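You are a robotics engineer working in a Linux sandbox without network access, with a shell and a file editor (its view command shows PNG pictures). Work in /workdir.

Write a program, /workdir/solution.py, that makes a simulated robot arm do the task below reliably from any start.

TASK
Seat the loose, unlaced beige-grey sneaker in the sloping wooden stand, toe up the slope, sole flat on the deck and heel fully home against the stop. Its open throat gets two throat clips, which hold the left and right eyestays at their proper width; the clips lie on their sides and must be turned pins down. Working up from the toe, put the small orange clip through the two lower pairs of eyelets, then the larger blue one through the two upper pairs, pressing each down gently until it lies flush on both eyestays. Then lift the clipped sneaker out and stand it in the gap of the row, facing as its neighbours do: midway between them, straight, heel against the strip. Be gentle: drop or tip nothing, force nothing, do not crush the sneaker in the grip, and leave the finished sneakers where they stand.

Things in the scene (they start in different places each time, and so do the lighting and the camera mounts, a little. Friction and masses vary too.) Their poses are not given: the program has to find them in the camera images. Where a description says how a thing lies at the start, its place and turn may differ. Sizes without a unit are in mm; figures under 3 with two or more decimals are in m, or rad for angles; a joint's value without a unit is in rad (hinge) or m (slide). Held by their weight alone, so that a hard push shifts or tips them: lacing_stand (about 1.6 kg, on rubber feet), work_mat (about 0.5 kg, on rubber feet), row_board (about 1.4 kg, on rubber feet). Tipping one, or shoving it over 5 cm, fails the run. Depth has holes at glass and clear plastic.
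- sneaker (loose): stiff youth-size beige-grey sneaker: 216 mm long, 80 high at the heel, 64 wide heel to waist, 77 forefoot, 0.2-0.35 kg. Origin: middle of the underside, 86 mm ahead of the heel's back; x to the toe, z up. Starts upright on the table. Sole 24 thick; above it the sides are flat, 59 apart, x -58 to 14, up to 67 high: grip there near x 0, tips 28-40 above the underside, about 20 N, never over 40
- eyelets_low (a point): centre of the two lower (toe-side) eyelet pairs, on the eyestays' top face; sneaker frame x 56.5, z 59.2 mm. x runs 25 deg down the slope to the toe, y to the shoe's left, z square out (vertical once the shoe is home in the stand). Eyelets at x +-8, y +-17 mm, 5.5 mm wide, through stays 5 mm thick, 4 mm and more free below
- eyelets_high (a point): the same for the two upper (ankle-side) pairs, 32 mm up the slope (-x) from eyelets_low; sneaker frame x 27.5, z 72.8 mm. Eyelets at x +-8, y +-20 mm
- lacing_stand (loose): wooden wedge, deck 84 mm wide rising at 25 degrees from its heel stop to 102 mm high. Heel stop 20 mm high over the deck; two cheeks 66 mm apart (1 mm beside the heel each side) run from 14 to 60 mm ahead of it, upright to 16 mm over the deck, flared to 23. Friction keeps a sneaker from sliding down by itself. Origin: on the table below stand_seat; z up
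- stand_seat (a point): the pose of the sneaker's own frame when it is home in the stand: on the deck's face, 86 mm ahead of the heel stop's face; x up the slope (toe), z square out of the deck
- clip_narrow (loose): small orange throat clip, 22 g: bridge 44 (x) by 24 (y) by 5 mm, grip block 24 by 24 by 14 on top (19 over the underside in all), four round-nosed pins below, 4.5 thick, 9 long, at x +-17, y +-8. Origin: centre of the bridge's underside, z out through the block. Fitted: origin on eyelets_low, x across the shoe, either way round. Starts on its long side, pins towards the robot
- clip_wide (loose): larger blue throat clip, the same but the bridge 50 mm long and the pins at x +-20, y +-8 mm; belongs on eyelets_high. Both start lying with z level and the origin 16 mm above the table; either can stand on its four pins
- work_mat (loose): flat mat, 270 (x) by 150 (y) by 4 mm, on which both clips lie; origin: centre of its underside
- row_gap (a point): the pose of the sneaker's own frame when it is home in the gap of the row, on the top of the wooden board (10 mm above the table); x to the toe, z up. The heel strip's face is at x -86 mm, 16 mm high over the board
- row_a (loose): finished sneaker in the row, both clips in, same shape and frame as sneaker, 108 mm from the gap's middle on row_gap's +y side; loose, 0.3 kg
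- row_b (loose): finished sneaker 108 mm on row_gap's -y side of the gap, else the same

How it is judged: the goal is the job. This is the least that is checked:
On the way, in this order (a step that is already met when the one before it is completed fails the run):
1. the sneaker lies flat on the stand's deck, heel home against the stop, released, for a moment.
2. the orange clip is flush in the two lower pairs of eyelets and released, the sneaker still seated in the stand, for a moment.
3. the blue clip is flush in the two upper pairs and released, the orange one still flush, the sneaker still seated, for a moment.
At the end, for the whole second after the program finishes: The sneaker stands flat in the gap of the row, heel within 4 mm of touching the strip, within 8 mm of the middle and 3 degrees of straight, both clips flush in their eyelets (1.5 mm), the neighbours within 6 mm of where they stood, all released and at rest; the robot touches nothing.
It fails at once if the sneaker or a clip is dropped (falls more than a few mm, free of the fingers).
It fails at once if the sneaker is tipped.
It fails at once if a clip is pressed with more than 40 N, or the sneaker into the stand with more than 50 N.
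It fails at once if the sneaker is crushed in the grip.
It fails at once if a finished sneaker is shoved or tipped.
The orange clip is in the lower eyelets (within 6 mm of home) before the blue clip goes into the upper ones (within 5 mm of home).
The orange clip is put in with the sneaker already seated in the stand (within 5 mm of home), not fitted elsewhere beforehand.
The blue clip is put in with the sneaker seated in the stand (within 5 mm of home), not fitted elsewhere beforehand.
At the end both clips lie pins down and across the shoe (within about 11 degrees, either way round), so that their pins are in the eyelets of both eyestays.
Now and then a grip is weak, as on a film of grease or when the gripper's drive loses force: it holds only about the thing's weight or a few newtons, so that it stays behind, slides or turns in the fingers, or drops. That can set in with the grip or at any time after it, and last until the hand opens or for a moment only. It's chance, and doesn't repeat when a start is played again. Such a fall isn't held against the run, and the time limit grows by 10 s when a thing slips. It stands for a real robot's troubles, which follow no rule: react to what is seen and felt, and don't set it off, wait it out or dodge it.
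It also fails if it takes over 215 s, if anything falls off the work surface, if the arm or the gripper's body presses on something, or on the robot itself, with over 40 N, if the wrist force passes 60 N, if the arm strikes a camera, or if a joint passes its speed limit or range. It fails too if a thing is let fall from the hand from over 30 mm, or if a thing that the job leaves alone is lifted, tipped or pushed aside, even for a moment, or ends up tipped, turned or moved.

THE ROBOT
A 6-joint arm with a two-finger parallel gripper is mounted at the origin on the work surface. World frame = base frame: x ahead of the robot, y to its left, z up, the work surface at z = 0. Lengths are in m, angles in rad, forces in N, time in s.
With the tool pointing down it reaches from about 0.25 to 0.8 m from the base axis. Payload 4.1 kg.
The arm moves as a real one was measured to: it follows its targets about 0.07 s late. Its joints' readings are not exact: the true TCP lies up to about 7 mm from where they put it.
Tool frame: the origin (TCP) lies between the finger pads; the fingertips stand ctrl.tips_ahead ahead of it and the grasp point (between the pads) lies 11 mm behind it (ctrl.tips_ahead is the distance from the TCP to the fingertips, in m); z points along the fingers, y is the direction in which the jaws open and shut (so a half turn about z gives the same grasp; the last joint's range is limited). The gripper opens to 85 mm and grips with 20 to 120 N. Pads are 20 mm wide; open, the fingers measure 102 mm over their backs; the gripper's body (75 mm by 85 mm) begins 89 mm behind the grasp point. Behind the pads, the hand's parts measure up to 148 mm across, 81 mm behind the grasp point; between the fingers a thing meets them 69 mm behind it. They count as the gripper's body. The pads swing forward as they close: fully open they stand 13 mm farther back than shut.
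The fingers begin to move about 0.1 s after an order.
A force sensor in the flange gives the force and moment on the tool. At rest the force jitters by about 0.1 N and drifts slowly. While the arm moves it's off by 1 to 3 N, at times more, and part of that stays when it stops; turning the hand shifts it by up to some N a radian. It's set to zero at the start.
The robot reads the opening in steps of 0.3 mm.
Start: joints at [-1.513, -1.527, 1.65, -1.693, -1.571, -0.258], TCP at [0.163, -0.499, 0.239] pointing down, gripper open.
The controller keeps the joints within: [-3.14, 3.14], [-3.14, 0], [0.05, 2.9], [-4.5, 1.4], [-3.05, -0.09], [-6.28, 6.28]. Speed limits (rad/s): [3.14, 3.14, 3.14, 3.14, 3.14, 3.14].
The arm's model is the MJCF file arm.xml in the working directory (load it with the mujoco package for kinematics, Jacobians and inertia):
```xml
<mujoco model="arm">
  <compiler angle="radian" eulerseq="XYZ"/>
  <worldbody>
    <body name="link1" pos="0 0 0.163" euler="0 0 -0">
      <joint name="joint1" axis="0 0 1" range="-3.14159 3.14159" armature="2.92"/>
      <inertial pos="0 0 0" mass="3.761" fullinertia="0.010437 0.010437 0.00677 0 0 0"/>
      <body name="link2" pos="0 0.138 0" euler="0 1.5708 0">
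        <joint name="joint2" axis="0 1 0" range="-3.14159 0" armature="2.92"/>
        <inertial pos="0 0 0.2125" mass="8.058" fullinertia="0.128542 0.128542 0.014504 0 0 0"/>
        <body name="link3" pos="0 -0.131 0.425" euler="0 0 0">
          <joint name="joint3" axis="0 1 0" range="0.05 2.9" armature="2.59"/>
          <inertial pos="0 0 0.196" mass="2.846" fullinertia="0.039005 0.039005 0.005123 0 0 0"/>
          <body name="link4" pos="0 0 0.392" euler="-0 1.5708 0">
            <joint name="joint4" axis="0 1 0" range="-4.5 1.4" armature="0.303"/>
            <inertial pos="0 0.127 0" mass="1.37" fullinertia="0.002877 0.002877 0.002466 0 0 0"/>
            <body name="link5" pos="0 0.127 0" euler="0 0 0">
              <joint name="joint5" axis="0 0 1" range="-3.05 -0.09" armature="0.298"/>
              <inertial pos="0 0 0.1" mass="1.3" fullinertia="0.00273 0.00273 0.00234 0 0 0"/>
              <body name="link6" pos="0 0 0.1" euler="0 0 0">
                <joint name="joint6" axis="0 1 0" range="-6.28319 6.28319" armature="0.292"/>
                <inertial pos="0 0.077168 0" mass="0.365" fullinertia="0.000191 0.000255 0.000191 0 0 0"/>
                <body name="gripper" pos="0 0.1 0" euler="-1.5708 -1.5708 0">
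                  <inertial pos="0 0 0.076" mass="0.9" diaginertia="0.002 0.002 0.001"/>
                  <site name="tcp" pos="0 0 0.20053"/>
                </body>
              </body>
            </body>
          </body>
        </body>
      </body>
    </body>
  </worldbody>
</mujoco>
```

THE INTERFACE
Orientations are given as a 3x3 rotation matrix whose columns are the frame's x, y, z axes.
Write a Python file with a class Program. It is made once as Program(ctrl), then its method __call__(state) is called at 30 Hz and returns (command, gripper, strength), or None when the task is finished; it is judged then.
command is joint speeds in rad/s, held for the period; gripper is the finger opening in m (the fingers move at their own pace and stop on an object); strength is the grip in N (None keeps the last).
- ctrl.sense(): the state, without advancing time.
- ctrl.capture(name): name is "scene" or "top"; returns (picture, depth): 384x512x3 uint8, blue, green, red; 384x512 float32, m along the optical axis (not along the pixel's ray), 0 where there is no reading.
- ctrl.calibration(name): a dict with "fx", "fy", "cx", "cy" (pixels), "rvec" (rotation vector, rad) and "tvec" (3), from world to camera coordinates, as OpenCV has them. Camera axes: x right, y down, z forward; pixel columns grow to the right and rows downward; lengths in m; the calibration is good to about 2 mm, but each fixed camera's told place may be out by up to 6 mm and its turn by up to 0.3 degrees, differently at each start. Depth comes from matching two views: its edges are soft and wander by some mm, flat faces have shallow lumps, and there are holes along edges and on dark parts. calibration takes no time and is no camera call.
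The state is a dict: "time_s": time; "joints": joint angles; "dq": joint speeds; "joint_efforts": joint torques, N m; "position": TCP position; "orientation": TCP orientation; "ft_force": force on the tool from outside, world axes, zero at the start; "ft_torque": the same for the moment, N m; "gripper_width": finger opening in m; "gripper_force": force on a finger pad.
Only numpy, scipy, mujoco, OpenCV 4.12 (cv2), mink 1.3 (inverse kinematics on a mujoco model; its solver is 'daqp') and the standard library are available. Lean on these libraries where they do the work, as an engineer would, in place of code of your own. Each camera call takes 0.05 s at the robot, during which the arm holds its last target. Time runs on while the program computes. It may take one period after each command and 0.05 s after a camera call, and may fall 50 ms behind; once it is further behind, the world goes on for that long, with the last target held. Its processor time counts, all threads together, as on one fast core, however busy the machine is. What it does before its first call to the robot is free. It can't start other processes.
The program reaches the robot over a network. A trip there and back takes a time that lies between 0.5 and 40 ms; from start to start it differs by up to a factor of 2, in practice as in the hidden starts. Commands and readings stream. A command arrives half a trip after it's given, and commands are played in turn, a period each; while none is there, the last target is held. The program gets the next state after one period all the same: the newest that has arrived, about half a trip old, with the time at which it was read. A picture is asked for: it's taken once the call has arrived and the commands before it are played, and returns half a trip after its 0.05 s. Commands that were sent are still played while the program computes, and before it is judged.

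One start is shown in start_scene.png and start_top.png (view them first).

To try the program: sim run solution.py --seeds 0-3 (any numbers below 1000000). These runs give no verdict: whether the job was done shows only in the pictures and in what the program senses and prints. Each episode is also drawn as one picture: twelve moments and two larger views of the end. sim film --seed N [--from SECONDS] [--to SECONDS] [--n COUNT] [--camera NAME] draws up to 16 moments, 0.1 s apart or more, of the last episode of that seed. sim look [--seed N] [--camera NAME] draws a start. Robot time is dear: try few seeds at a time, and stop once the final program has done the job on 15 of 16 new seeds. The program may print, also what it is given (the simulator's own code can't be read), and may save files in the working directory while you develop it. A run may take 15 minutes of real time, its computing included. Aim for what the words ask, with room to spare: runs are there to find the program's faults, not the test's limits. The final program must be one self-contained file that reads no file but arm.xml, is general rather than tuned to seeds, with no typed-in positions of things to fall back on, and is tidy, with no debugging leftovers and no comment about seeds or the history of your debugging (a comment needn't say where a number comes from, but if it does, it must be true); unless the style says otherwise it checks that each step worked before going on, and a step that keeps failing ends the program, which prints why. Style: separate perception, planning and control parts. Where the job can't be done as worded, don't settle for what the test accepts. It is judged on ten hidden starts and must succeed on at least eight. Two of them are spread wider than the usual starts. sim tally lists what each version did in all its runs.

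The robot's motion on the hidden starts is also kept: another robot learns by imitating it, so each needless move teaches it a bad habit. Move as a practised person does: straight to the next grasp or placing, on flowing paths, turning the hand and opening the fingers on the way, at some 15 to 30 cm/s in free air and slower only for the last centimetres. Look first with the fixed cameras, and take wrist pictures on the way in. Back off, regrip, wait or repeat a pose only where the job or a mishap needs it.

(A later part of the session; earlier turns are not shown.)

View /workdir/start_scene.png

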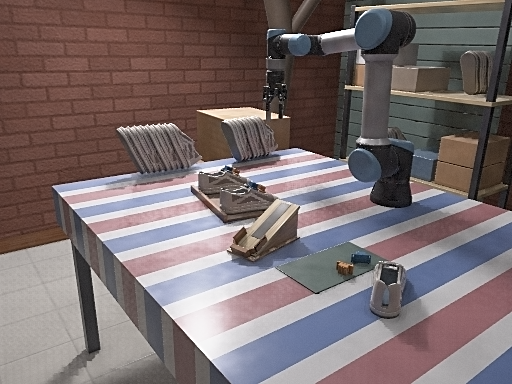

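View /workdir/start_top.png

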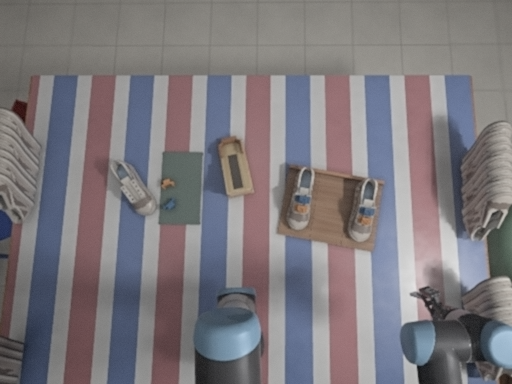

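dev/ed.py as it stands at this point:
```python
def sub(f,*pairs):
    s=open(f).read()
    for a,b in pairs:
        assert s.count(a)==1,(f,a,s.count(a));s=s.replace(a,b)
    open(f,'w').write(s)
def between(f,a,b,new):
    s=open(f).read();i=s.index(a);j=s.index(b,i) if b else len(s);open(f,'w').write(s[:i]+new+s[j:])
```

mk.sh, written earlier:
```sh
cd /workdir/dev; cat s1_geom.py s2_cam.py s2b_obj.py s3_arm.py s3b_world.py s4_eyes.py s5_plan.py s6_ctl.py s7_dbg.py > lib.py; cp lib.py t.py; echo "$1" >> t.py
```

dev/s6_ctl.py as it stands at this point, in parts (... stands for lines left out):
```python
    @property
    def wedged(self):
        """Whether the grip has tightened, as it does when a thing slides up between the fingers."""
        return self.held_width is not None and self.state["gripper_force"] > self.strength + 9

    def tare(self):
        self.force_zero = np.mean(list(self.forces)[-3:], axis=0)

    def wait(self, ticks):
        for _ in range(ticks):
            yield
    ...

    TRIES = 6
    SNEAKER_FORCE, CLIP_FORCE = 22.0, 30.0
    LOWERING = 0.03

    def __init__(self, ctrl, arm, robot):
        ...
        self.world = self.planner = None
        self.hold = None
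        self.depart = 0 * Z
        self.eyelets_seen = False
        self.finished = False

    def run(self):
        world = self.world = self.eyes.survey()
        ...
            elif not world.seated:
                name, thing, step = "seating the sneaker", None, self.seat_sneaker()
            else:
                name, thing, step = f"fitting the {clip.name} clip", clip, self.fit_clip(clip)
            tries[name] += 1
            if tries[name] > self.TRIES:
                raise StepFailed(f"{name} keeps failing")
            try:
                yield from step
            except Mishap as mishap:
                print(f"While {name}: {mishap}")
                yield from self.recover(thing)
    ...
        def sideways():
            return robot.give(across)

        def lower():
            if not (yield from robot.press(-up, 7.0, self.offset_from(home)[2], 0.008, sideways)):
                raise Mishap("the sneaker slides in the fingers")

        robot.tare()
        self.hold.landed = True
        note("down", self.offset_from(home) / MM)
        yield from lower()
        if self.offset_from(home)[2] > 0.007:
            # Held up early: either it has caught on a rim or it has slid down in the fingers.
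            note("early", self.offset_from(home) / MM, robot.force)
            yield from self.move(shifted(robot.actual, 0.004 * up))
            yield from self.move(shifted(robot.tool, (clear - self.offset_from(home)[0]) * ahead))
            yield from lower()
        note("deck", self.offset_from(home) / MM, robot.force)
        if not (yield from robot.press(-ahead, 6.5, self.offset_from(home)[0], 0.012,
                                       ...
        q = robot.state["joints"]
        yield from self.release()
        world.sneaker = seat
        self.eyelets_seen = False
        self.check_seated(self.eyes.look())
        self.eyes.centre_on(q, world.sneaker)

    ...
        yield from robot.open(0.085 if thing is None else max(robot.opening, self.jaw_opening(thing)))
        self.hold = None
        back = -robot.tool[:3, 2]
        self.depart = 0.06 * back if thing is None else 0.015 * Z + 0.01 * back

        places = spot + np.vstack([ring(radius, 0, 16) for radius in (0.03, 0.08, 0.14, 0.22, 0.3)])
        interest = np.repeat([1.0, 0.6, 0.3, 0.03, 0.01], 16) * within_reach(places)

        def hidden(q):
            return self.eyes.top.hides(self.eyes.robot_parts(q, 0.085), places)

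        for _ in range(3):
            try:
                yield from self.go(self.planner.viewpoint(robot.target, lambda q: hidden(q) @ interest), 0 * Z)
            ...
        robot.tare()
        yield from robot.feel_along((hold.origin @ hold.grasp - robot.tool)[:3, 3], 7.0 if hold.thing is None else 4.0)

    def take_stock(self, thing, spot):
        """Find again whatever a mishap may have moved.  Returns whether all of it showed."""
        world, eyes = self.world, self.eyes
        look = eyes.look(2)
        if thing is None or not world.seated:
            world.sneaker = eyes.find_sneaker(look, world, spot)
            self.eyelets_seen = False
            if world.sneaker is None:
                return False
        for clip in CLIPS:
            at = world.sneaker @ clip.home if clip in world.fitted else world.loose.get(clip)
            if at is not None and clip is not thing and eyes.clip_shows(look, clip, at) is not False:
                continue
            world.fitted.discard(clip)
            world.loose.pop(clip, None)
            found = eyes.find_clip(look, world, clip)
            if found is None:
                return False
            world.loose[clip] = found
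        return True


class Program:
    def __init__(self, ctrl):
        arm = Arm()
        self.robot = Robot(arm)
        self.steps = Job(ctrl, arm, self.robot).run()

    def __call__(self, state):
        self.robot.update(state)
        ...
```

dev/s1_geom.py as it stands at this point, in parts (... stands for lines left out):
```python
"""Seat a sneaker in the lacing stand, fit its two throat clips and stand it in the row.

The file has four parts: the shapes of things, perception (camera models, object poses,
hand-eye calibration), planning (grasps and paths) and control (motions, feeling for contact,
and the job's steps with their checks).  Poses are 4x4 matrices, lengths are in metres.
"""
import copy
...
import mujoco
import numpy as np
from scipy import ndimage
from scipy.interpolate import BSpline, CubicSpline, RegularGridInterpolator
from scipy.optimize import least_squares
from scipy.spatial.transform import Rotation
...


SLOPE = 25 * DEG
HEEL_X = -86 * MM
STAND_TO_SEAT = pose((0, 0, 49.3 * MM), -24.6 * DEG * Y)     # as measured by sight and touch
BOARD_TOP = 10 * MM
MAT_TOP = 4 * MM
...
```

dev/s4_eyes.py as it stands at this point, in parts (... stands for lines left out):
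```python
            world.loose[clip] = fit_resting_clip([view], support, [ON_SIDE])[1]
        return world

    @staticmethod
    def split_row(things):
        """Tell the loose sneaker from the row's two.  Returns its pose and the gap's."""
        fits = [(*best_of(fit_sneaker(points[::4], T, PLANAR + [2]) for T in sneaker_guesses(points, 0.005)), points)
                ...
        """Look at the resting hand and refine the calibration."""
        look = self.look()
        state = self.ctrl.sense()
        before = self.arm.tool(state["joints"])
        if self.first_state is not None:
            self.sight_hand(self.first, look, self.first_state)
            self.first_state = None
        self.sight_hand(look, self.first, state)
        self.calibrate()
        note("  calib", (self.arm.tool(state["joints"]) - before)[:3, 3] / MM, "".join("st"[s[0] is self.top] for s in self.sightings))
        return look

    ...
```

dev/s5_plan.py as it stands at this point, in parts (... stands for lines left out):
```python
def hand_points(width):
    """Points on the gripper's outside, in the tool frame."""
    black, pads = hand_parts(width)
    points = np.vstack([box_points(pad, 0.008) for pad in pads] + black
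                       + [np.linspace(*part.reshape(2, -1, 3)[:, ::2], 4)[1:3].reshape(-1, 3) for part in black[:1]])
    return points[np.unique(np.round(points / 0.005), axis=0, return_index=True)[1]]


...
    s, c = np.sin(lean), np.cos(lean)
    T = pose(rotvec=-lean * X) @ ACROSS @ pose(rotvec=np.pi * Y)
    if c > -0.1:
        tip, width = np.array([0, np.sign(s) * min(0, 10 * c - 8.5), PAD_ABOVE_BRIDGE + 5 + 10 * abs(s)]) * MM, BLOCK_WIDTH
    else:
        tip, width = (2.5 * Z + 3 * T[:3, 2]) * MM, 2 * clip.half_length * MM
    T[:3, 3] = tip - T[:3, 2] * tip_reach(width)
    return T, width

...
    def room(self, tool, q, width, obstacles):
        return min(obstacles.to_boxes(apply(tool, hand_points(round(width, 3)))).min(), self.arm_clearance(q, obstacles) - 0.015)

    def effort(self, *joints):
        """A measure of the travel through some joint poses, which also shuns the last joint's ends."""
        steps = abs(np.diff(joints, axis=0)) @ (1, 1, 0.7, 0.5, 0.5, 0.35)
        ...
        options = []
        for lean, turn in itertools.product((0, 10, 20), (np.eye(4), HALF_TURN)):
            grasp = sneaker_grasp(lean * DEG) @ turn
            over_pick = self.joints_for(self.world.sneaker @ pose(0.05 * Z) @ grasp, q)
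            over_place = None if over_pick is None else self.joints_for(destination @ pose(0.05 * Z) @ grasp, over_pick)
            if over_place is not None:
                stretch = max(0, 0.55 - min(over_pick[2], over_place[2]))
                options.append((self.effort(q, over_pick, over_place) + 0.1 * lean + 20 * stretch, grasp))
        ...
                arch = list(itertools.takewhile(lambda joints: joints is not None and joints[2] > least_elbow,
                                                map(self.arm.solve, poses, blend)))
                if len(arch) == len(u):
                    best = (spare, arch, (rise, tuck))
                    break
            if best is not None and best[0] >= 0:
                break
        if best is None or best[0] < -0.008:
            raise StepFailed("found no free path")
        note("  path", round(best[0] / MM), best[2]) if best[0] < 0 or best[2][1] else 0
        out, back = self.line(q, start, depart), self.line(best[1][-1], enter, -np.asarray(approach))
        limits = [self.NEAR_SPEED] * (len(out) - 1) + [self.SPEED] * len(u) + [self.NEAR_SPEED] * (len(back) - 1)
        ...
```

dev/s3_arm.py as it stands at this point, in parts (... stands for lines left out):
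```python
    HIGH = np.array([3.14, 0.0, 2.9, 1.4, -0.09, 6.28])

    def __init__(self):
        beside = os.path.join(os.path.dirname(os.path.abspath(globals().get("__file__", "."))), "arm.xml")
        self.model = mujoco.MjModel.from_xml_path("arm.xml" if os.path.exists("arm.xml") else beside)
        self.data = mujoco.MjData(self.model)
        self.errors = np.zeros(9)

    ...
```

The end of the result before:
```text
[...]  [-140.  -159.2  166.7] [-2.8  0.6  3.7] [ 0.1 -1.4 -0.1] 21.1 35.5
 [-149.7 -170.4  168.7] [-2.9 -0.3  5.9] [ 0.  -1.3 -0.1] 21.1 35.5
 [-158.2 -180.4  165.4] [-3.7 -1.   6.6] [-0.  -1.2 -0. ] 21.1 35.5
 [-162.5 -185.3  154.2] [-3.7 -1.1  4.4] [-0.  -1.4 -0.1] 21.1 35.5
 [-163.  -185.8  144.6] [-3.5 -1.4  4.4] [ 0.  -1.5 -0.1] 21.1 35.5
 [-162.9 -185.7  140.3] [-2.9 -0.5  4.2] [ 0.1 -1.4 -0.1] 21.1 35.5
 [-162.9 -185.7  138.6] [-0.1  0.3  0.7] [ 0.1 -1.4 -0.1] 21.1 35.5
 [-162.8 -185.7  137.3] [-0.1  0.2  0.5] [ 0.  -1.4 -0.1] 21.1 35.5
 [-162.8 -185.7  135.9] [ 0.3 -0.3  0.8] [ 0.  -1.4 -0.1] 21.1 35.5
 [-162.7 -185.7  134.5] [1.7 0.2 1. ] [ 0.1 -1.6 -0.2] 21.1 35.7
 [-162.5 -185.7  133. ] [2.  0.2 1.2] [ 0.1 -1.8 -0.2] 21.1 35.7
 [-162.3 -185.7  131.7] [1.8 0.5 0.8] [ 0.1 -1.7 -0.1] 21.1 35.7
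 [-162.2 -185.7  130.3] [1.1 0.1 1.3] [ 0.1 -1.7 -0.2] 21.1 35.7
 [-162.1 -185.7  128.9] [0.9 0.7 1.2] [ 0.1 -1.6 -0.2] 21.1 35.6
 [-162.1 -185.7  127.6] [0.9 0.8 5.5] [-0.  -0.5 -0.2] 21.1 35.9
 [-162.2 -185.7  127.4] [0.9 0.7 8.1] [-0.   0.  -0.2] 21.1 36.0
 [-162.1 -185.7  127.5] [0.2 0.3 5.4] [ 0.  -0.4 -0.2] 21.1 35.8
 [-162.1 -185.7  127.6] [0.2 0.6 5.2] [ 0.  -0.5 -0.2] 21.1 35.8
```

```bash
cd /workdir/dev; python - <<'E'
from ed import *
sub('s6_ctl.py',
("self.strength + 9","self.strength + 11"),("LOWERING = 0.03","LOWERING = 0.025\n    TIME_LIMIT = 200.0"),
('''        def lower():
            if not (yield from robot.press(-up, 7.0, self.offset_from(home)[2], 0.008, sideways)):''',
'''        def lower(expected):
            spare = self.offset_from(home)[2] - expected + 0.008
            if not (yield from robot.press(-up, 7.0, expected, spare, sideways, self.LOWERING)):'''),
('''        yield from lower()
        if self''','''        yield from lower(self.offset_from(home)[2])
        if self'''),
('''            yield from lower()
''','''            yield from lower(0.003)
'''),
('''        self.eyelets_seen = False
        self.finished = False''','''        self.eyelets_seen = False
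        self.astray = set()     # clips that may no longer be where they were last seen
        self.finished = False'''),
('''            else:
                name, thing, step = f"fitting''','''            elif clip in self.astray:
                name, thing, step = f"finding the {clip.name} clip", clip, self.look_round(clip, world.mat[:3, 3])
            else:
                name, thing, step = f"fitting'''),
('''                raise StepFailed(f"{name} keeps failing")
''','''                raise StepFailed(f"{name} keeps failing")
            if self.robot.state["time_s"] > self.TIME_LIMIT:
                raise StepFailed(f"no time is left for {name}")
'''),
('''        self.depart = 0.06 * back if thing is None else 0.015 * Z + 0.01 * back

''','''        self.depart = 0.06 * back if thing is None else 0.015 * Z + 0.01 * back
        if thing is not None:
            self.astray.add(thing)
        yield from self.look_round(thing, spot)

    def look_round(self, thing, spot):
        """Move the arm out of the top camera's view of a spot, and take stock."""
        robot = self.robot
'''))
between('s6_ctl.py',"    def take_stock","class Program",'''    def take_stock(self, thing, spot):
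        """Find again whatever a mishap may have moved.  Returns whether all that is needed next showed."""
        world, eyes = self.world, self.eyes
        look = eyes.look(2)
        if thing is None or not world.seated:
            world.sneaker = eyes.find_sneaker(look, world, spot)
            self.eyelets_seen = False
            if world.sneaker is None:
                return False
            if not world.seated:
                self.astray |= {clip for clip, T in world.loose.items()
                                if np.linalg.norm((T - world.sneaker)[:3, 3]) < 0.17}
        for clip in CLIPS:
            at = world.sneaker @ clip.home if clip in world.fitted else world.loose.get(clip)
            if at is None or eyes.clip_shows(look, clip, at) is False:
                world.fitted.discard(clip)
                self.astray.add(clip)
            if clip in self.astray and world.seated:
                world.loose.pop(clip, None)
                found = eyes.find_clip(look, world, clip)
                if found is None:
                    return False
                world.loose[clip] = found
                self.astray.remove(clip)
        return True


''')
E
sh mk.sh 'FAULT += [(BLUE, lambda j,k: j.robot.actual[1,3]<.115, 6, .006)]'
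cd ..; sim run dev/t.py --seeds 20
```

```text
seed 20: ran (49.07 s, 1.12 s of it while the program computed)
  peaks (forces smoothed over 0.04 s; joint_speed as a share of its limit): {'wrist_N': 6.71, 'joint_speed': 0.54}
  printed:
    0.00   clipfit [19, 389]
    0.00   clipfit [18, 183]
    5.57 width 57.9 27.0
    8.20   calib [1.2 1.5 0.6] tts
    8.20   inhand [-1.7 -0.6  0.6]
    8.20 held [ 1.4  0.3 -0.6] [ 0.3 -0.   0.7]
    8.63 down [ 8.  -0.  25.7]
    9.73 deck [8.  0.8 1.5] [ 1.5 -1.2  7.1]
    10.33 stop [0.6 0.7 2.1] [-4.4  0.3  7.1]
    10.53 release [0.7 0.8 2. ] [-1.9 -0.5  3.8]
    10.80 seated [-0.   1.8  0. ] [0.6 0.  1.2] 8
    10.80 plan 45 [-0.7 -0.  -0.7] [-0.7  0.1 -0.7]
    13.28   calib [-0.1  0.1 -0.6] ttsts
    14.25 width 21.4 30.7
    18.15 stall [ 0.  -1.2  1.9] [-0.5  0.5  5.1]
    18.35 plan 35 [-0.2 -0.8 -0.6] [-0.6  0.1 -0.8]
    20.52   calib [-0.1  0.2 -0.6] ttstss
    20.52 shows True
    21.52 width 21.4 31.4
    22.85 INJECT [609.3 111.1 168.4]
    While fitting the blue clip: the grip gave way
    23.35 recover
    25.68   clipfit [250, 208, 264, 123, 202, 337]
    25.68   found blue [535.2  48.3  19. ] [ 0.  0. -1.] [-0.1  0.5 -2.1]
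    25.68 plan 135 [-0.5 -0.5 -0.7] [-0.6  0.4 -0.7]
    27.76   calib [-0.2  0.  -0.1] ttstsss
    27.76 shows True
    28.73 width 47.7 30.5
    31.46 plan 45 [ 0.6 -0.4 -0.7] [ 0.7 -0.1 -0.7]
    33.36   calib [-0.2  0.1  0.1] ttstsssts
    33.36 shows True
    34.33 width 21.4 31.6
    37.76 stall [-0.1 -0.4  2.4] [-0.5 -0.   5. ]
    40.29 width 57.9 25.4
    42.56 down [ 9.3 -0.2 25.2]
    43.83 deck [ 8.9 -0.   0.1] [0.1 1.  7. ]
    44.52 stop [ 0.6 -0.1  0.2] [-7.2  1.2  4.3]
    44.73 release [0.7 0.  0.2] [-3.7 -0.   3.3]
    44.73 yaw [-0.  -0.1 -0. ]
    45.83 DONE
    47.56 END [ 0.7  0.2 -0.3] [-0.2  0.4  0.3]
    saved 17
seed 20 drawn, picture: /workdir/pics/film_63_20.png
1 run
```

View /workdir/pics/film_63_20.png

```bash
cd /workdir/dev; cat > final.py <<'E'
import ast,re
parts=['s1_geom','s3_arm','s3b_world','s2_cam','s2b_obj','s4_eyes','s5_plan','s6_ctl']
src=''.join(open(p+'.py').read() for p in parts)
src=''.join(l for l in src.splitlines(True) if not l.lstrip().startswith('note('))
src=re.sub(r'\n{4,}','\n\n\n',src)
open('../solution.py','w').write(src)
t=ast.parse(src)
names=[n.id for n in ast.walk(t) if isinstance(n,ast.Name) and isinstance(n.ctx,ast.Load)]+[n.attr for n in ast.walk(t) if isinstance(n,ast.Attribute) and isinstance(n.ctx,ast.Load)]
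for n in ast.walk(t):
    if isinstance(n,(ast.FunctionDef,ast.ClassDef)):
        if n.name not in names and not n.name.startswith('__'):print('unused def',n.name)
    if isinstance(n,ast.FunctionDef):
        loads={x.id for x in ast.walk(n) if isinstance(x,ast.Name) and isinstance(x.ctx,ast.Load)}
        for v in {x.id for x in ast.walk(n) if isinstance(x,ast.Name) and isinstance(x.ctx,ast.Store)}|{a.arg for a in n.args.args}:
            if v not in loads and v!='_':print('unused var',n.name,v)
    if isinstance(n,ast.alias) and (n.asname or n.name) not in names:print('unused import',n.name)
    if isinstance(n,ast.Name) and isinstance(n.ctx,ast.Store) and n.id not in names and n.id!='_':print('unused',n.id)
    if isinstance(n,ast.Attribute) and isinstance(n.ctx,ast.Store) and n.attr not in names:print('unused attr',n.attr)
print(len(src.splitlines()),[i+1 for i,l in enumerate(src.splitlines()) if len(l)>120])
E
python final.py; grep -n "note\|dbg" ../solution.py
```

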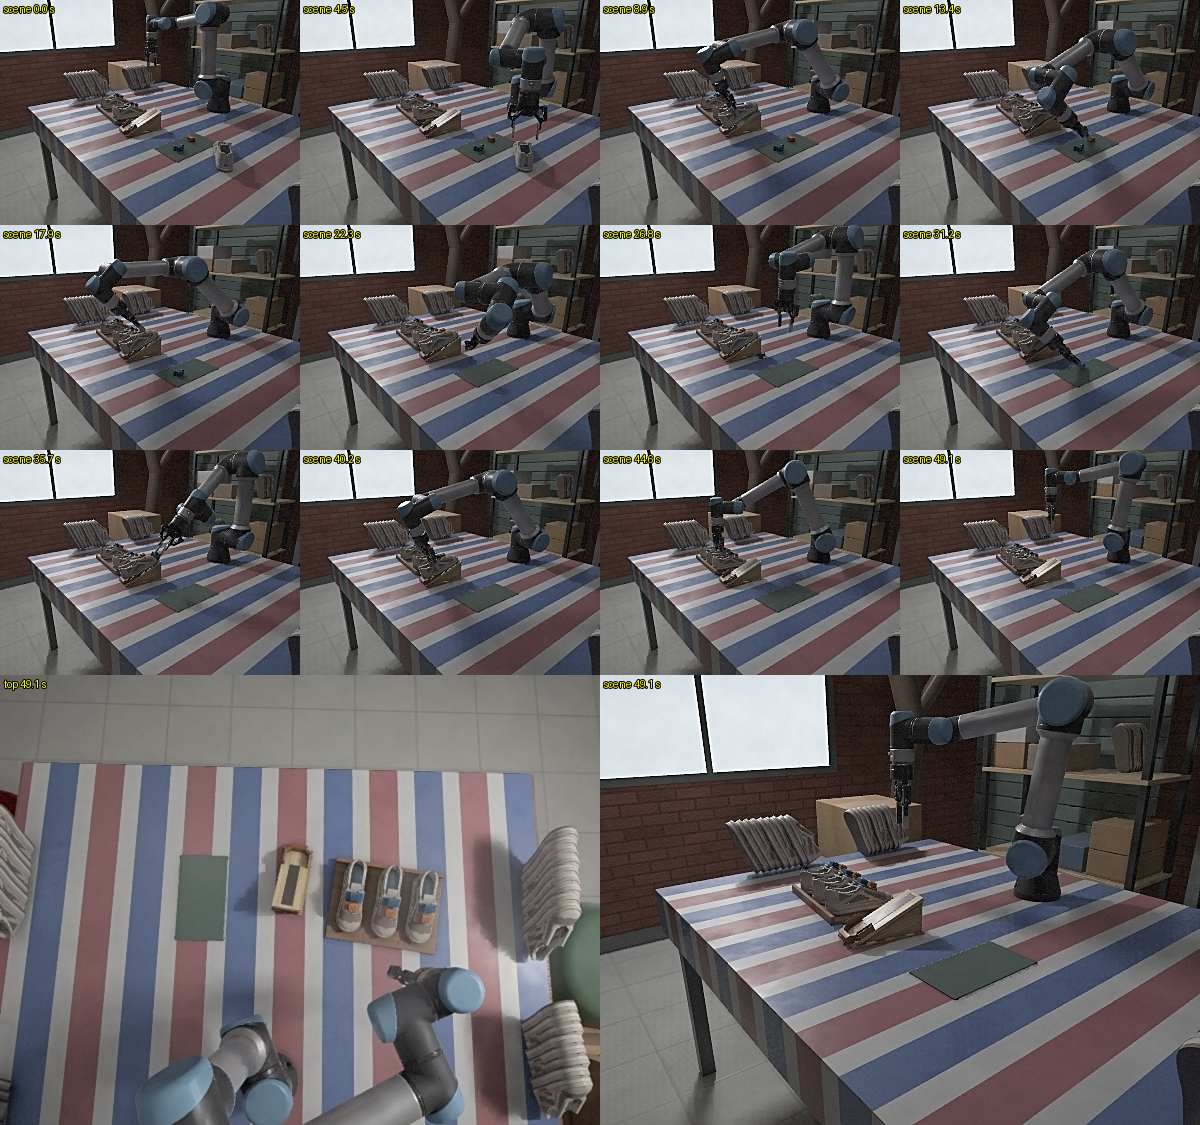

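```text
unused def Program
unused import RegularGridInterpolator
unused HEEL_X
unused var watch_hand before
unused var effort self
unused var wait self
1854 [1037, 1097]
```

```bash
cd /workdir/dev; python - <<'E'
from ed import *
sub('s1_geom.py',(", RegularGridInterpolator",""),("HEEL_X = -86 * MM\n",""),
('''The file has four parts: the shapes of things, perception (camera models, object poses,
hand-eye calibration), planning (grasps and paths) and control (motions, feeling for contact,
and the job's steps with their checks).  Poses are 4x4 matrices, lengths are in metres.''',
'''The file has four parts: models (the shapes of things, the arm, the state of the table), perception
(cameras, object poses, hand-eye calibration), planning (grasps and paths) and control (motions,
feeling for contact, and the job's steps with their checks).  Poses are 4x4 matrices; lengths are
in metres unless marked as mm.'''),
("# Shapes\n","# Models\n"))
sub('s4_eyes.py',('''        before = self.arm.tool(state["joints"])
''',''),('''        note("  calib", (self.arm.tool(state["joints"]) - before)[:3, 3] / MM, ''','''        note("  calib", '''))
sub('s5_plan.py',("    def effort(self, *joints):","    @staticmethod\n    def effort(*joints):"),
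('''    points = np.vstack([box_points(pad, 0.008) for pad in pads] + black
                       + [np.linspace(*part.reshape(2, -1, 3)[:, ::2], 4)[1:3].reshape(-1, 3) for part in black[:1]])
''','''    barrel = np.linspace(*black[0].reshape(2, -1, 3)[:, ::2], 4)[1:3].reshape(-1, 3)
    points = np.vstack([box_points(pad, 0.008) for pad in pads] + black + [barrel])
'''),
('''        tip, width = np.array([0, np.sign(s) * min(0, 10 * c - 8.5), PAD_ABOVE_BRIDGE + 5 + 10 * abs(s)]) * MM, BLOCK_WIDTH
    else:
        tip, width = (2.5 * Z + 3 * T[:3, 2]) * MM, 2 * clip.half_length * MM
''','''        tip = np.array([0, np.sign(s) * min(0, 10 * c - 8.5), PAD_ABOVE_BRIDGE + 5 + 10 * abs(s)]) * MM
        width = BLOCK_WIDTH
    else:
        tip = (2.5 * Z + 3 * T[:3, 2]) * MM
        width = 2 * clip.half_length * MM
'''),
('''            over_pick = self.joints_for(self.world.sneaker @ pose(0.05 * Z) @ grasp, q)
            over_place = None if over_pick is None else self.joints_for(destination @ pose(0.05 * Z) @ grasp, over_pick)
''','''            over = pose(0.05 * Z) @ grasp
            over_pick = self.joints_for(self.world.sneaker @ over, q)
            over_place = None if over_pick is None else self.joints_for(destination @ over, over_pick)
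'''),
("best = (spare, arch, (rise, tuck))","best = (spare, arch)"),
('''        note("  path", round(best[0] / MM), best[2]) if best[0] < 0 or best[2][1] else 0''','''        note("  path", round(best[0] / MM)) if best[0] < 0 else 0'''))
sub('s6_ctl.py',("    def wait(self, ticks):","    @staticmethod\n    def wait(ticks):"))
sub('s3_arm.py',('''        beside = os.path.join(os.path.dirname(os.path.abspath(globals().get("__file__", "."))), "arm.xml")
        self.model = mujoco.MjModel.from_xml_path("arm.xml" if os.path.exists("arm.xml") else beside)
''','''        folder = "." if os.path.exists("arm.xml") else os.path.dirname(os.path.abspath(__file__))
        self.model = mujoco.MjModel.from_xml_path(os.path.join(folder, "arm.xml"))
'''))
E
python final.py; sh mk.sh; sed -n '/^class Planner/,$p' ../solution.py
```

```text
unused def Program
1858 [1098]
class Planner:
    """Chooses grasps and makes timed joint paths."""

    SPEED, NEAR_SPEED, ACCELERATION, JOINT_SPEED = 0.30, 0.10, 0.7, 1.7
    LEAST_ELBOW = 0.3

    def __init__(self, arm, world):
        self.arm, self.world = arm, world

    def joints_for(self, tool, near):
        """Elbow-up joint angles for a tool pose, the last joint as near as can be to `near`'s."""
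        wrist = apply(tool, -0.3 * Z)
        q = np.array([np.arctan2(wrist[1], wrist[0]) - 0.25, -1.3, 1.6, -1.9, -1.57, 0])
        turn = self.arm.tool(q)[:3, :3].T @ tool[:3, :3]
        q[5] = np.arctan2(turn[1, 0] - turn[0, 1], turn[0, 0] + turn[1, 1])
        q = self.arm.solve(tool, q, 25)
        if q is None or q[2] < self.LEAST_ELBOW:
            return None
        windings = q[5] + 2 * np.pi * np.arange(-2, 3)
        windings = windings[abs(windings) < 6.0]
        q[5] = windings[np.argmin(abs(windings - near[5]))]
        return q

    def reaches(self, tool, near):
        q = self.arm.solve(tool, near, 15)
        return q is not None and q[2] > self.LEAST_ELBOW

    def arm_clearance(self, q, obstacles):
        """Least room of the wrist to things, to the table and to the arm's own base and upper arm."""
        links = self.arm.links(q)
        wrist = np.vstack([np.c_[np.linspace(a, b, 4), np.full(4, r)] for a, b, r in links[3:]])
        upper = np.vstack([np.linspace(*links[0][:2], 10), np.linspace(0 * Z, 0.2 * Z, 5)])
        own = np.linalg.norm(wrist[:, None, :3] - upper, axis=2).min(1) - 0.07
        return (np.minimum(own, obstacles.to_all(wrist[:, :3])) - wrist[:, 3]).min()

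    def room(self, tool, q, width, obstacles):
        return min(obstacles.to_boxes(apply(tool, hand_points(round(width, 3)))).min(), self.arm_clearance(q, obstacles) - 0.015)

    @staticmethod
    def effort(*joints):
        """A measure of the travel through some joint poses, which also shuns the last joint's ends."""
        steps = abs(np.diff(joints, axis=0)) @ (1, 1, 0.7, 0.5, 0.5, 0.35)
        return steps.sum() + 0.5 * max(0, abs(joints[-1][5]) - 4.5)

    def grasp_sneaker(self, q, destination):
        """The way round to grip the sneaker that needs least turning.  The hand stands square
        to the sole unless that would overstretch the arm."""
        options = []
        for lean, turn in itertools.product((0, 10, 20), (np.eye(4), HALF_TURN)):
            grasp = sneaker_grasp(lean * DEG) @ turn
            over = pose(0.05 * Z) @ grasp
            over_pick = self.joints_for(self.world.sneaker @ over, q)
            over_place = None if over_pick is None else self.joints_for(destination @ over, over_pick)
            if over_place is not None:
                stretch = max(0, 0.55 - min(over_pick[2], over_place[2]))
                options.append((self.effort(q, over_pick, over_place) + 0.1 * lean + 20 * stretch, grasp))
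        if not options:
            raise StepFailed("the sneaker is out of reach")
        return best_of(options)[1]

    def transfers(self, q, clip, start, goals, grasps):
        """Ways to take a clip from a pose to one of some goal poses in one grip, the best first."""
        obstacles = Obstacles(self.world.obstacles(without=clip))
        options = []
        for grasp, width in grasps:
            pick = start @ grasp
            reachable = [goal for goal in goals if (goal @ grasp)[2, 2] < -np.cos(76 * DEG)
                         and clears_ground(clip, goal, grasp, width)]
            if pick[2, 2] > -np.cos(66 * DEG) or not reachable or not clears_ground(clip, start, grasp, width):
                continue
            ways = [(self.joints_for(start @ g, q), g) for g in (grasp, grasp @ HALF_TURN)]
            if any(at is None for at, _ in ways) or self.joints_for(pick @ pose(-0.04 * Z), q) is None:
                continue
            at_pick, grasp = min(ways, key=lambda way: self.effort(q, way[0]))
            pick_room = self.room(pick, at_pick, width + JAW_ROOM, obstacles)
            if pick_room < 0.005:
                continue
            for goal in reachable:
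                place = goal @ grasp
                at_place = self.joints_for(place, at_pick)
                if at_place is None or not self.reaches(shifted(place, 0.03 * Z), at_place):
                    continue
                if min(self.room(place, at_place, w, obstacles) for w in (width, width + JAW_ROOM)) < 0.003:
                    continue
                tilts = np.arccos(-np.array([pick[2, 2], place[2, 2]]).clip(-1, 1))
                cost = (0.5 * self.effort(q, at_pick, at_place) + 4 * (tilts ** 2).sum()
                        + 100 * max(0, 0.015 - pick_room) + 3 * max(0, 0.7 - min(at_pick[2], at_place[2])))
                options.append(Transfer(cost, grasp, width, goal))
        return sorted(options, key=lambda option: option.cost)

    def fitting(self, q, clip, start):
        """The best way to put a clip straight into its eyelets, or None."""
        home = self.world.sneaker @ clip.home
        grasps = [clip_grasp(clip, lean * DEG) for lean in range(-75, 76, 5)]
        return next(iter(self.transfers(q, clip, start, [home, home @ HALF_TURN], grasps)), None)

    def mat_spots(self, clip):
        """Places on the mat with room for a clip."""
        obstacles = Obstacles(self.world.obstacles(without=clip))
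        spots = apply(self.world.mat, box((-85, 0, 85), (-35, 35), (0,)))
        return [spot for spot in spots if obstacles.to_boxes(spot[None] + 0.02 * Z)[0] > 0.05]

    def staging(self, q, clip, start):
        """A move that lays a clip on the mat so that it can be fitted from there; failing that, one
        that brings it into the open; or None."""
        by_ends = [clip_grasp(clip, lean * DEG) for lean in (0, 45, 75, 90, 135, -45, -75, -90, -135)]
        by_sides = [side_grasp(turn * DEG) for turn in range(0, 360, 12)]
        spots = sorted(self.mat_spots(clip), key=lambda spot: np.linalg.norm(spot - start[:3, 3]))

        def options(spot, ways, grasps):
            rests = [planar(*spot[:2], turn * DEG, MAT_TOP) @ way for turn in range(0, 360, 30) for way in ways]
            best = {}
            for option in self.transfers(q, clip, start, rests, grasps):
                best.setdefault(id(option.goal), option)
            return list(best.values())[:6]

        for ways, grasps in (([ON_SIDE, ON_SIDE @ HALF_TURN], by_ends), ([ON_PINS], by_ends + by_sides)):
            for spot in [start[:3, 3]] * bool(start[2, 3] < 0.018) + spots[:3]:
                for option in options(spot, ways, grasps):
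                    onward = self.fitting(q, clip, option.goal)
                    if onward is not None and abs(onward.grasp[2, 2]) > np.cos(56 * DEG):
                        return option
        return next((option for spot in spots for option in options(spot, [ON_BLOCK], by_sides)), None)

    def set_down(self, q, clip, grasp):
        """A pose on the mat at which to put down a clip that is in the hand."""
        obstacles = Obstacles(self.world.obstacles())
        options = []
        for spot, turn in itertools.product(self.mat_spots(clip), np.arange(0, 360, 45) * DEG):
            for way in (ON_PINS, ON_SIDE, ON_SIDE @ HALF_TURN):
                goal = planar(*spot[:2], turn, MAT_TOP) @ way
                at = self.joints_for(goal @ grasp, q) if (goal @ grasp)[2, 2] < -np.cos(56 * DEG) else None
                if at is not None and self.room(goal @ grasp, at, 0.04, obstacles) > 0.015:
                    options.append((self.effort(q, at), goal))
        if not options:
            raise StepFailed("there is no room to put the clip down")
        return best_of(options)[1]

    def viewpoint(self, q, hides):
        """A near, raised tool pose at whose joints the count `hides` is low."""
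        tool = self.arm.tool(q)
        bearing = np.arctan2(tool[1, 3], tool[0, 3])
        jaws = np.arctan2(tool[1, 1], tool[0, 1])
        options = []
        for radius, swing in itertools.product((0.45, 0.36, 0.29), (0, 0.3, -0.3, 0.6, -0.6, 1.0, -1.0)):
            place = radius * np.array([np.cos(bearing + swing), np.sin(bearing + swing)])
            goal = planar(*place, jaws - np.pi / 2 + swing, 0.21) @ pose(rotvec=np.pi * Y)
            at = self.joints_for(goal, q)
            if at is not None and abs(bearing + swing) < 1.3:
                options.append((hides(at) + self.effort(q, at), goal))
        return best_of(options)[1]

    def path(self, q, goal, depart, approach, width, load=None, end_speed=0.0):
        """Joint angles per tick: straight along `depart`, over an arch that clears everything,
        and straight in from `goal` + `approach`.  `load` holds points of what the hand carries."""
        start = self.arm.tool(q)
        leave, enter = shifted(start, depart), shifted(goal, approach)
        q_leave, q_enter = self.arm.solve(leave, q), self.joints_for(enter, q)
        if q_leave is None or q_enter is None:
            raise StepFailed("a pose on the way is out of reach")
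        obstacles = Obstacles(self.world.obstacles())
        points = hand_points(round(width, 3))
        points = points if load is None else np.vstack([points, load])
        a, b = leave[:3, 3], enter[:3, 3]
        ends = [min(0.015, 0.7 * obstacles.to_all(apply(T, points)).min()) for T in (leave, enter)]
        u = np.linspace(0, 1, 41)
        progress = np.clip((u - 0.04) / 0.92, 0, 1)
        blend = q_leave + (progress ** 2 * (3 - 2 * progress))[:, None] * (q_enter - q_leave)
        turned = [self.arm.tool(joints) for joints in blend]
        tangent = np.cross(Z, a + b) / np.linalg.norm((a + b)[:2])
        least_elbow = min(0.45, q_leave[2], q_enter[2]) - 0.05
        best = None
        for rise in (0.0, 0.025, 0.05, 0.08, 0.12, 0.17):
            line = self.arch(a, b, depart, approach, rise)(u)
            needed = np.minimum(0.02, np.minimum(ends[0] + 0.1 * np.linalg.norm(line - a, axis=1),
                                                 ends[1] + 0.1 * np.linalg.norm(line - b, axis=1)))
            # Where the arm would be overstretched, the wrist is tucked in towards the base.
            for tuck in (0.0, 0.2, 0.4, 0.7):
                poses = [pose(p, -tuck * np.sin(np.pi * share) * tangent) @ shifted(T, -T[:3, 3])
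                         for T, p, share in zip(turned, line, u)]
                spare = min(obstacles.to_all(apply(T, points)).min() - need
                            for T, need in zip(poses[2:-1:2], needed[2:-1:2]))
                if best is not None and spare < min(0, best[0] + 0.002):
                    break
                arch = list(itertools.takewhile(lambda joints: joints is not None and joints[2] > least_elbow,
                                                map(self.arm.solve, poses, blend)))
                if len(arch) == len(u):
                    best = (spare, arch)
                    break
            if best is not None and best[0] >= 0:
                break
        if best is None or best[0] < -0.008:
            raise StepFailed("found no free path")
        out, back = self.line(q, start, depart), self.line(best[1][-1], enter, -np.asarray(approach))
        limits = [self.NEAR_SPEED] * (len(out) - 1) + [self.SPEED] * len(u) + [self.NEAR_SPEED] * (len(back) - 1)
        return self.timed(np.array(out[:-1] + best[1] + back[1:]), np.array(limits), end_speed)

    @staticmethod
    def arch(a, b, depart, approach, rise):
        """A smooth curve from a to b that leaves and arrives along the given directions."""
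        span = np.linalg.norm(b - a)
        out, back = (v / (np.linalg.norm(v) + 1e-9) * min(0.02 + rise / 3, span / 4) for v in (depart, approach))
        high = [a + out + (b - a) * 0.2, b + back + (a - b) * 0.2]
        if rise > 0:
            for point in high:
                point[2] = max(point[2], max(a[2], b[2]) + 2 * min(rise, 0.05) - 0.075) + max(rise - 0.03, rise / 2)
        middle = (high[0] + high[1]) / 2
        middle[:2] *= max(1, 0.42 / np.linalg.norm(middle[:2]))
        return BSpline([0, 0, 0, 0, 0.25, 0.5, 0.75, 1, 1, 1, 1],
                       [a, a + out, high[0], middle, high[1], b + back, b], 3)

    def line(self, q, start, offset):
        joints = [q]
        for share in np.linspace(0, 1, int(np.ceil(np.linalg.norm(offset) / 0.008)) + 1)[1:]:
            joints.append(self.arm.solve(shifted(start, share * offset), joints[-1]))
            if joints[-1] is None:
                raise StepFailed("a pose on the way is out of reach")
        return joints

    def straight(self, q, goal, speed, end_speed=0.0):
        """Joint angles per tick for a short move."""
        end = self.arm.solve(goal, q)
        if end is None:
            raise StepFailed("a pose on the way is out of reach")
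        return self.timed(np.linspace(q, end, 12), np.full(12, speed), end_speed)

    def timed(self, joints, limits, end_speed):
        """Sample a joint path per tick within the speed and acceleration limits."""
        places = np.array([self.arm.tool(q)[:3, 3] for q in joints])
        steps = np.hypot(np.linalg.norm(np.diff(places, axis=0), axis=1),
                         0.6 * abs(np.diff(joints, axis=0)).max(1) * self.SPEED / self.JOINT_SPEED) + 1e-7
        s = np.r_[0, np.cumsum(steps)]
        curve = CubicSpline(s, joints)
        fine = np.linspace(0, s[-1], 200)
        speed = np.minimum(np.interp(fine, s, limits), self.JOINT_SPEED / (abs(curve(fine, 1)).max(1) + 1e-9))
        bend = np.linalg.norm(CubicSpline(s, places)(fine, 2), axis=1)
        speed = np.minimum(speed, np.sqrt(2 * self.ACCELERATION / (bend + 1e-9)))
        speed[0], speed[-1] = 0.0, end_speed
        gain = 2 * self.ACCELERATION * abs(fine[:, None] - fine)
        speed = np.sqrt((speed ** 2 + gain).min(1))
        times = np.r_[0, np.cumsum(2 * fine[1] / (speed[1:] + speed[:-1]))]
        ticks = np.arange(-4 * DT, times[-1] + 5 * DT, DT)
        along = np.interp(ticks, times, fine) + end_speed * np.maximum(ticks - times[-1], 0)
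        return list(curve(np.convolve(along, np.ones(5) / 5, "valid")[1:]))


# ======================================================================================
# Control
# ======================================================================================

class Mishap(Exception):
    """A step went wrong in a way that a fresh look and another try may put right."""


class Robot:
    """Motions of arm and gripper.  Each is a generator that yields once per control tick."""

    YIELD = 1.1e-3      # m/s of giving way per N
    BUMP = 16.0         # N of sudden force that stops a free move

    def __init__(self, arm):
        self.arm = arm
        self.state = None
        self.target = None
        self.opening, self.strength = 0.085, 20.0
        self.held_width = None
        self.forces = deque(maxlen=6)
        self.force_zero = np.zeros(3)

    def update(self, state):
        self.state = state
        self.forces.append(state["ft_force"])
< truncated lines 275-471 >
...eed=0.0):
        yield from self.robot.follow(self.planner.straight(self.robot.target, goal, speed, end_speed))

    def watch(self):
        yield from self.robot.wait(1)
        return self.eyes.watch_hand()

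    def offset_from(self, goal):
        """Where the held thing is in a goal's frame."""
        return (inverse(goal) @ self.robot.actual @ inverse(self.hold.grasp))[:3, 3]

    def grip(self, thing, origin, grasp, width):
        """Close on a clip, or on the sneaker if `thing` is None, and check the opening."""
        robot = self.robot
        found = yield from robot.close(self.SNEAKER_FORCE if thing is None else self.CLIP_FORCE)
        if not width - 0.005 < found < width + 0.004:
            raise Mishap(f"the jaws stopped at {found / MM:.0f} mm")
        robot.held_width = found
        points = SNEAKER_POINTS if thing is None else clip_corners(thing)
        self.hold = Hold(thing, grasp, origin, robot.state["joints"], points)
        self.hold.review(self.arm)

    def release(self):
        """Open the jaws, and choose the way out."""
        robot = self.robot
        is_sneaker = self.hold.thing is None
        yield from robot.open(0.08 if is_sneaker else robot.held_width + JAW_ROOM)
        back = -robot.tool[:3, 2]
        self.depart = 0.045 * back if is_sneaker else 0.012 * Z + 0.008 * back
        self.hold = None

    # ---- the sneaker

    def pick_sneaker(self, destination):
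        world, robot = self.world, self.robot
        lying = world.sneaker
        grasp = self.planner.grasp_sneaker(robot.target, destination)
        near = np.linalg.norm(robot.tool[:3, 3] - lying[:3, 3]) < 0.14
        yield from self.go(lying @ grasp, (0.02 if near else 0.05) * lying[:3, 2], opening=0.085)
        yield from self.grip(None, lying, grasp, SNEAKER_WIDTH)
        self.depart = lying[:3, :3] @ (0.002, 0, 0.035)
        world.sneaker = None

    def heel_home(self, home, clear):
        """Lower the sneaker onto its place and draw it back against the stop.  `clear` is how far
        ahead its heel is free of stop and cheeks."""
        robot = self.robot
        ahead, across, up = home[:3, :3].T

        def sideways():
            return robot.give(across)

        def lower(expected):
            spare = self.offset_from(home)[2] - expected + 0.008
            if not (yield from robot.press(-up, 7.0, expected, spare, sideways, self.LOWERING)):
                raise Mishap("the sneaker slides in the fingers")

        robot.tare()
        self.hold.landed = True
        yield from lower(self.offset_from(home)[2])
        if self.offset_from(home)[2] > 0.007:
            # Held up early: either it has caught on a rim or it has slid down in the fingers.
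            yield from self.move(shifted(robot.actual, 0.004 * up))
            yield from self.move(shifted(robot.tool, (clear - self.offset_from(home)[0]) * ahead))
            yield from lower(0.003)
        if not (yield from robot.press(-ahead, 6.5, self.offset_from(home)[0], 0.012,
                                       lambda: sideways() + robot.lean_on(-up, 1.5), speed=0.02)):
            raise Mishap("the heel found no stop")
        for _ in range(6):
            yield from robot.nudge(robot.give(across, 0.3) + robot.lean_on(-up, 4.5) + robot.lean_on(-ahead, 2.5))
        offset = self.offset_from(home)
        if offset[0] > 0.008 or abs(offset[2]) > 0.008:
            raise Mishap("the sneaker came to rest where it was not expected")

    def seat_sneaker(self):
        world, robot = self.world, self.robot
        seat = world.seat
        yield from self.pick_sneaker(seat)
        hold = self.hold
        yield from self.go(seat @ pose((0.008, 0, 0.033)) @ hold.grasp, 0.004 * seat[:3, 2])
        look = yield from self.watch()
        hold.review(self.arm)
        q = robot.state["joints"]
        seen, count = self.eyes.eyelets(look, self.arm.tool(q) @ inverse(hold.grasp))
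        if count:
            self.eyes.centre_on(q, seen)
            hold.grasp = inverse(seen) @ self.arm.tool(q)
        yield from self.move(seat @ pose((0.008, 0, 0.026)) @ hold.grasp, end_speed=self.LOWERING)
        yield from self.heel_home(seat, clear=0.05)
        q = robot.state["joints"]
        yield from self.release()
        world.sneaker = seat
        self.eyelets_seen = False
        self.check_seated(self.eyes.look())
        self.eyes.centre_on(q, world.sneaker)

    def check_seated(self, look):
        """Take the seated sneaker's pose from its eyelets if they show, and see that it is home."""
        world = self.world
        if self.eyelets_seen or world.fitted:
            return
        world.sneaker, count = self.eyes.eyelets(look, world.sneaker)
        self.eyelets_seen = count >= ENOUGH_EYELETS
        if not world.seated:
            raise Mishap("the sneaker is not home in the stand")

    def shelve_sneaker(self):
        world, robot = self.world, self.robot
        yield from self.pick_sneaker(world.gap)
        yield from self.go(world.gap @ pose((0.009, 0, 0.026)) @ self.hold.grasp, 0.008 * Z, end_speed=self.LOWERING)
        yield from self.heel_home(world.gap, clear=0.022)
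        if abs(self.offset_from(world.gap)[1]) > 0.004:
            raise Mishap("the sneaker is off the middle of the gap")
        yield from self.release()
        world.sneaker = world.gap
        yield from self.move(shifted(robot.tool, 0.075 * Z), 0.18)
        self.finished = True

    # ---- the clips

    def pick_clip(self, clip, transfer, direct):
        world = self.world
        lying = world.loose[clip]
        pick = lying @ transfer.grasp
        yield from self.go(pick @ pose(-0.024 * Z), -0.005 * pick[:3, 2], opening=transfer.width + JAW_ROOM)
        look = yield from self.watch()
        self.check_seated(look)
        for other in world.fitted:
            shows = self.eyes.clip_shows(look, other, world.sneaker @ other.home)
            if shows is False:
                raise Mishap(f"the {other.name} clip is not in its eyelets")
        if direct and lying[2, 3] > 0.06 and lying[2, 2] > 0.9:
            lying = yield from self.feel_bridge(lying, transfer.grasp)
            if np.linalg.norm((inverse(world.sneaker @ clip.home) @ lying)[:3, 3]) < 0.004:
                del world.loose[clip]
                world.fitted.add(clip)
                self.depart = 0.02 * Z
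                return
        yield from self.move(lying @ transfer.grasp)
        yield from self.grip(clip, lying, transfer.grasp, transfer.width)
        del world.loose[clip]
        self.depart = 0.012 * Z

    def feel_bridge(self, standing, grasp):
        """True pose of a clip on the eyestays, whose pins may or may not have sunk in: press its
        bridge with the open fingers."""
        robot = self.robot
        robot.opening = 0.033
        yield from self.move(shifted(standing @ grasp, 0.006 * Z), end_speed=0.015)
        robot.tare()
        if not (yield from robot.press(-Z, 4.0, 0.008, PIN_LENGTH + 0.004, patience=6)):
            raise Mishap("the fingers found no clip")
        drop = robot.actual[2, 3] + PAD_ABOVE_BRIDGE * MM - (standing @ grasp)[2, 3]
        return shifted(standing, drop * Z)

    def put_down(self, goal):
        """Carry the held clip to a resting pose and let go of it there."""
        robot, hold = self.robot, self.hold
        yield from self.go(shifted(goal @ hold.grasp, 0.009 * Z), 0.008 * Z, end_speed=0.015)
        robot.tare()
        hold.landed = True
        yield from robot.press(-Z, 3.0, 0.009, 0.008, speed=0.015)
        self.world.loose[hold.thing] = goal
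        yield from self.release()

    def fit_clip(self, clip):
        robot, world = self.robot, self.world
        transfer = self.planner.fitting(robot.target, clip, world.loose[clip])
        direct = transfer is not None
        transfer = transfer or self.planner.staging(robot.target, clip, world.loose[clip])
        if transfer is None:
            raise StepFailed(f"the {clip.name} clip lies where it cannot be gripped")
        yield from self.pick_clip(clip, transfer, direct)
        if clip in world.fitted:
            return
        if not direct:
            yield from self.put_down(transfer.goal)
            return
        home = world.sneaker @ clip.home
        goal = home if home[:3, 0] @ transfer.goal[:3, 0] > 0 else home @ HALF_TURN
        yield from self.go(shifted(goal @ self.hold.grasp, 0.015 * Z), 0.008 * Z, end_speed=0.014)
        yield from self.insert(goal)
        yield from self.release()
        world.fitted.add(clip)

    def insert(self, goal):
        """Feel the pins into their eyelets and press the clip flush."""
        robot = self.robot
        sideways, up = goal[:3, :2].T, goal[:3, 2]
        yield from robot.nudge(-0.014 * up)
        robot.tare()
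        centre, angle = None, 0.0
        for _ in range(20):
            if not (yield from robot.press(-up, 5.0, self.offset_from(goal)[2], 0.006,
                                           lambda: robot.give(sideways, 0.6), speed=0.014, patience=8)):
                raise Mishap("the clip met nothing firm")
            offset = self.offset_from(goal)
            if offset[2] < 0.55 * PIN_LENGTH:
                return
            centre = offset[:2] if centre is None else centre
            angle = yield from self.search(goal, centre, angle)
        raise Mishap("the clip will not go down")

    def search(self, goal, centre, angle):
        """Slide the pins over the eyestays on a widening spiral until they sink; returns how far round."""
        robot = self.robot
        sideways, up = goal[:3, :2].T, goal[:3, 2]
        level = self.offset_from(goal)[2]
        for _ in range(450):
            offset = self.offset_from(goal)
            if offset[2] < level - 0.7 * MM:
                return angle
            level = max(level, offset[2])
            radius = (1.2 + 2.0 * angle / (2 * np.pi)) * MM
            if radius > 6 * MM:
                break
            way = centre + radius * np.array([0.7 * np.sin(angle), np.cos(angle)]) - offset[:2]
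            sliding = np.clip(robot.force @ up - 1.0, 0, 1)
            if np.linalg.norm(way) < 1.4 * MM:
                angle += sliding * 0.008 * DT / radius
            yield from robot.nudge(robot.lean_on(-up, 3.0) + robot.give(sideways, 2.5)
                                   + sliding * np.clip(6 * way, -0.008, 0.008) @ sideways)
        raise Mishap("the pins found no eyelets")

    # ---- putting things right

    def recover(self, thing):
        """Empty the hand gently, stand clear and find out how things lie now."""
        robot = self.robot
        try:
            yield from self.empty_hand()
        except Mishap as mishap:
            print(f"While putting it down: {mishap}")
        spot = robot.actual[:3, 3] * (1, 1, 0.5)
        yield from robot.open(0.085 if thing is None else max(robot.opening, self.jaw_opening(thing)))
        self.hold = None
        back = -robot.tool[:3, 2]
        self.depart = 0.06 * back if thing is None else 0.015 * Z + 0.01 * back
        if thing is not None:
            self.astray.add(thing)
        yield from self.look_round(thing, spot)

    def look_round(self, thing, spot):
        """Move the arm out of the top camera's view of a spot, and take stock."""
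        robot = self.robot
        places = spot + np.vstack([ring(radius, 0, 16) for radius in (0.03, 0.08, 0.14, 0.22, 0.3)])
        interest = np.repeat([1.0, 0.6, 0.3, 0.03, 0.01], 16) * within_reach(places)

        def hidden(q):
            return self.eyes.top.hides(self.eyes.robot_parts(q, 0.085), places)

        for _ in range(3):
            try:
                yield from self.go(self.planner.viewpoint(robot.target, lambda q: hidden(q) @ interest), 0 * Z)
            except Mishap as mishap:
                print(f"While standing clear: {mishap}")
                self.depart = 0.03 * Z
                continue
            yield from robot.wait(3)
            if self.take_stock(thing, spot):
                return
            interest = hidden(robot.target) * within_reach(places) * 1.0
        raise StepFailed("cannot find everything again")

    def jaw_opening(self, clip):
        width = self.robot.state["gripper_width"]
        return (2 * clip.half_length * MM if width > 0.036 else BLOCK_WIDTH) + JAW_ROOM

    def empty_hand(self):
        """Set down what is still between the jaws, unless it already stands on something."""
        robot, hold = self.robot, self.hold
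        yield from robot.wait(2)
        if hold is None or hold.landed or robot.lost:
            return
        up = hold.origin[:3, 2] if hold.thing is None else Z
        if np.linalg.norm(self.offset_from(hold.origin)) > 0.06:
            self.depart = 0.02 * Z
            if hold.thing is not None:
                yield from self.put_down(self.planner.set_down(robot.target, hold.thing, hold.grasp))
                return
            yield from self.go(shifted(hold.origin @ hold.grasp, 0.045 * up), 0.005 * up)
            yield from robot.wait(3)
        robot.tare()
        yield from robot.feel_along((hold.origin @ hold.grasp - robot.tool)[:3, 3], 7.0 if hold.thing is None else 4.0)

    def take_stock(self, thing, spot):
        """Find again whatever a mishap may have moved.  Returns whether all that is needed next showed."""
        world, eyes = self.world, self.eyes
        look = eyes.look(2)
        if thing is None or not world.seated:
            world.sneaker = eyes.find_sneaker(look, world, spot)
            self.eyelets_seen = False
            if world.sneaker is None:
                return False
            if not world.seated:
                self.astray |= {clip for clip, T in world.loose.items()
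                                if np.linalg.norm((T - world.sneaker)[:3, 3]) < 0.17}
        for clip in CLIPS:
            at = world.sneaker @ clip.home if clip in world.fitted else world.loose.get(clip)
            if at is None or eyes.clip_shows(look, clip, at) is False:
                world.fitted.discard(clip)
                self.astray.add(clip)
            if clip in self.astray and world.seated:
                world.loose.pop(clip, None)
                found = eyes.find_clip(look, world, clip)
                if found is None:
                    return False
                world.loose[clip] = found
                self.astray.remove(clip)
        return True


class Program:
    def __init__(self, ctrl):
        arm = Arm()
        self.robot = Robot(arm)
        self.steps = Job(ctrl, arm, self.robot).run()

    def __call__(self, state):
        self.robot.update(state)
        before = self.robot.target
        try:
            next(self.steps)
        except StopIteration:
            return None
        except StepFailed as reason:
            print("Stopped:", reason)
            return None
        return (self.robot.target - before) / DT, self.robot.opening, self.robot.strength
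```

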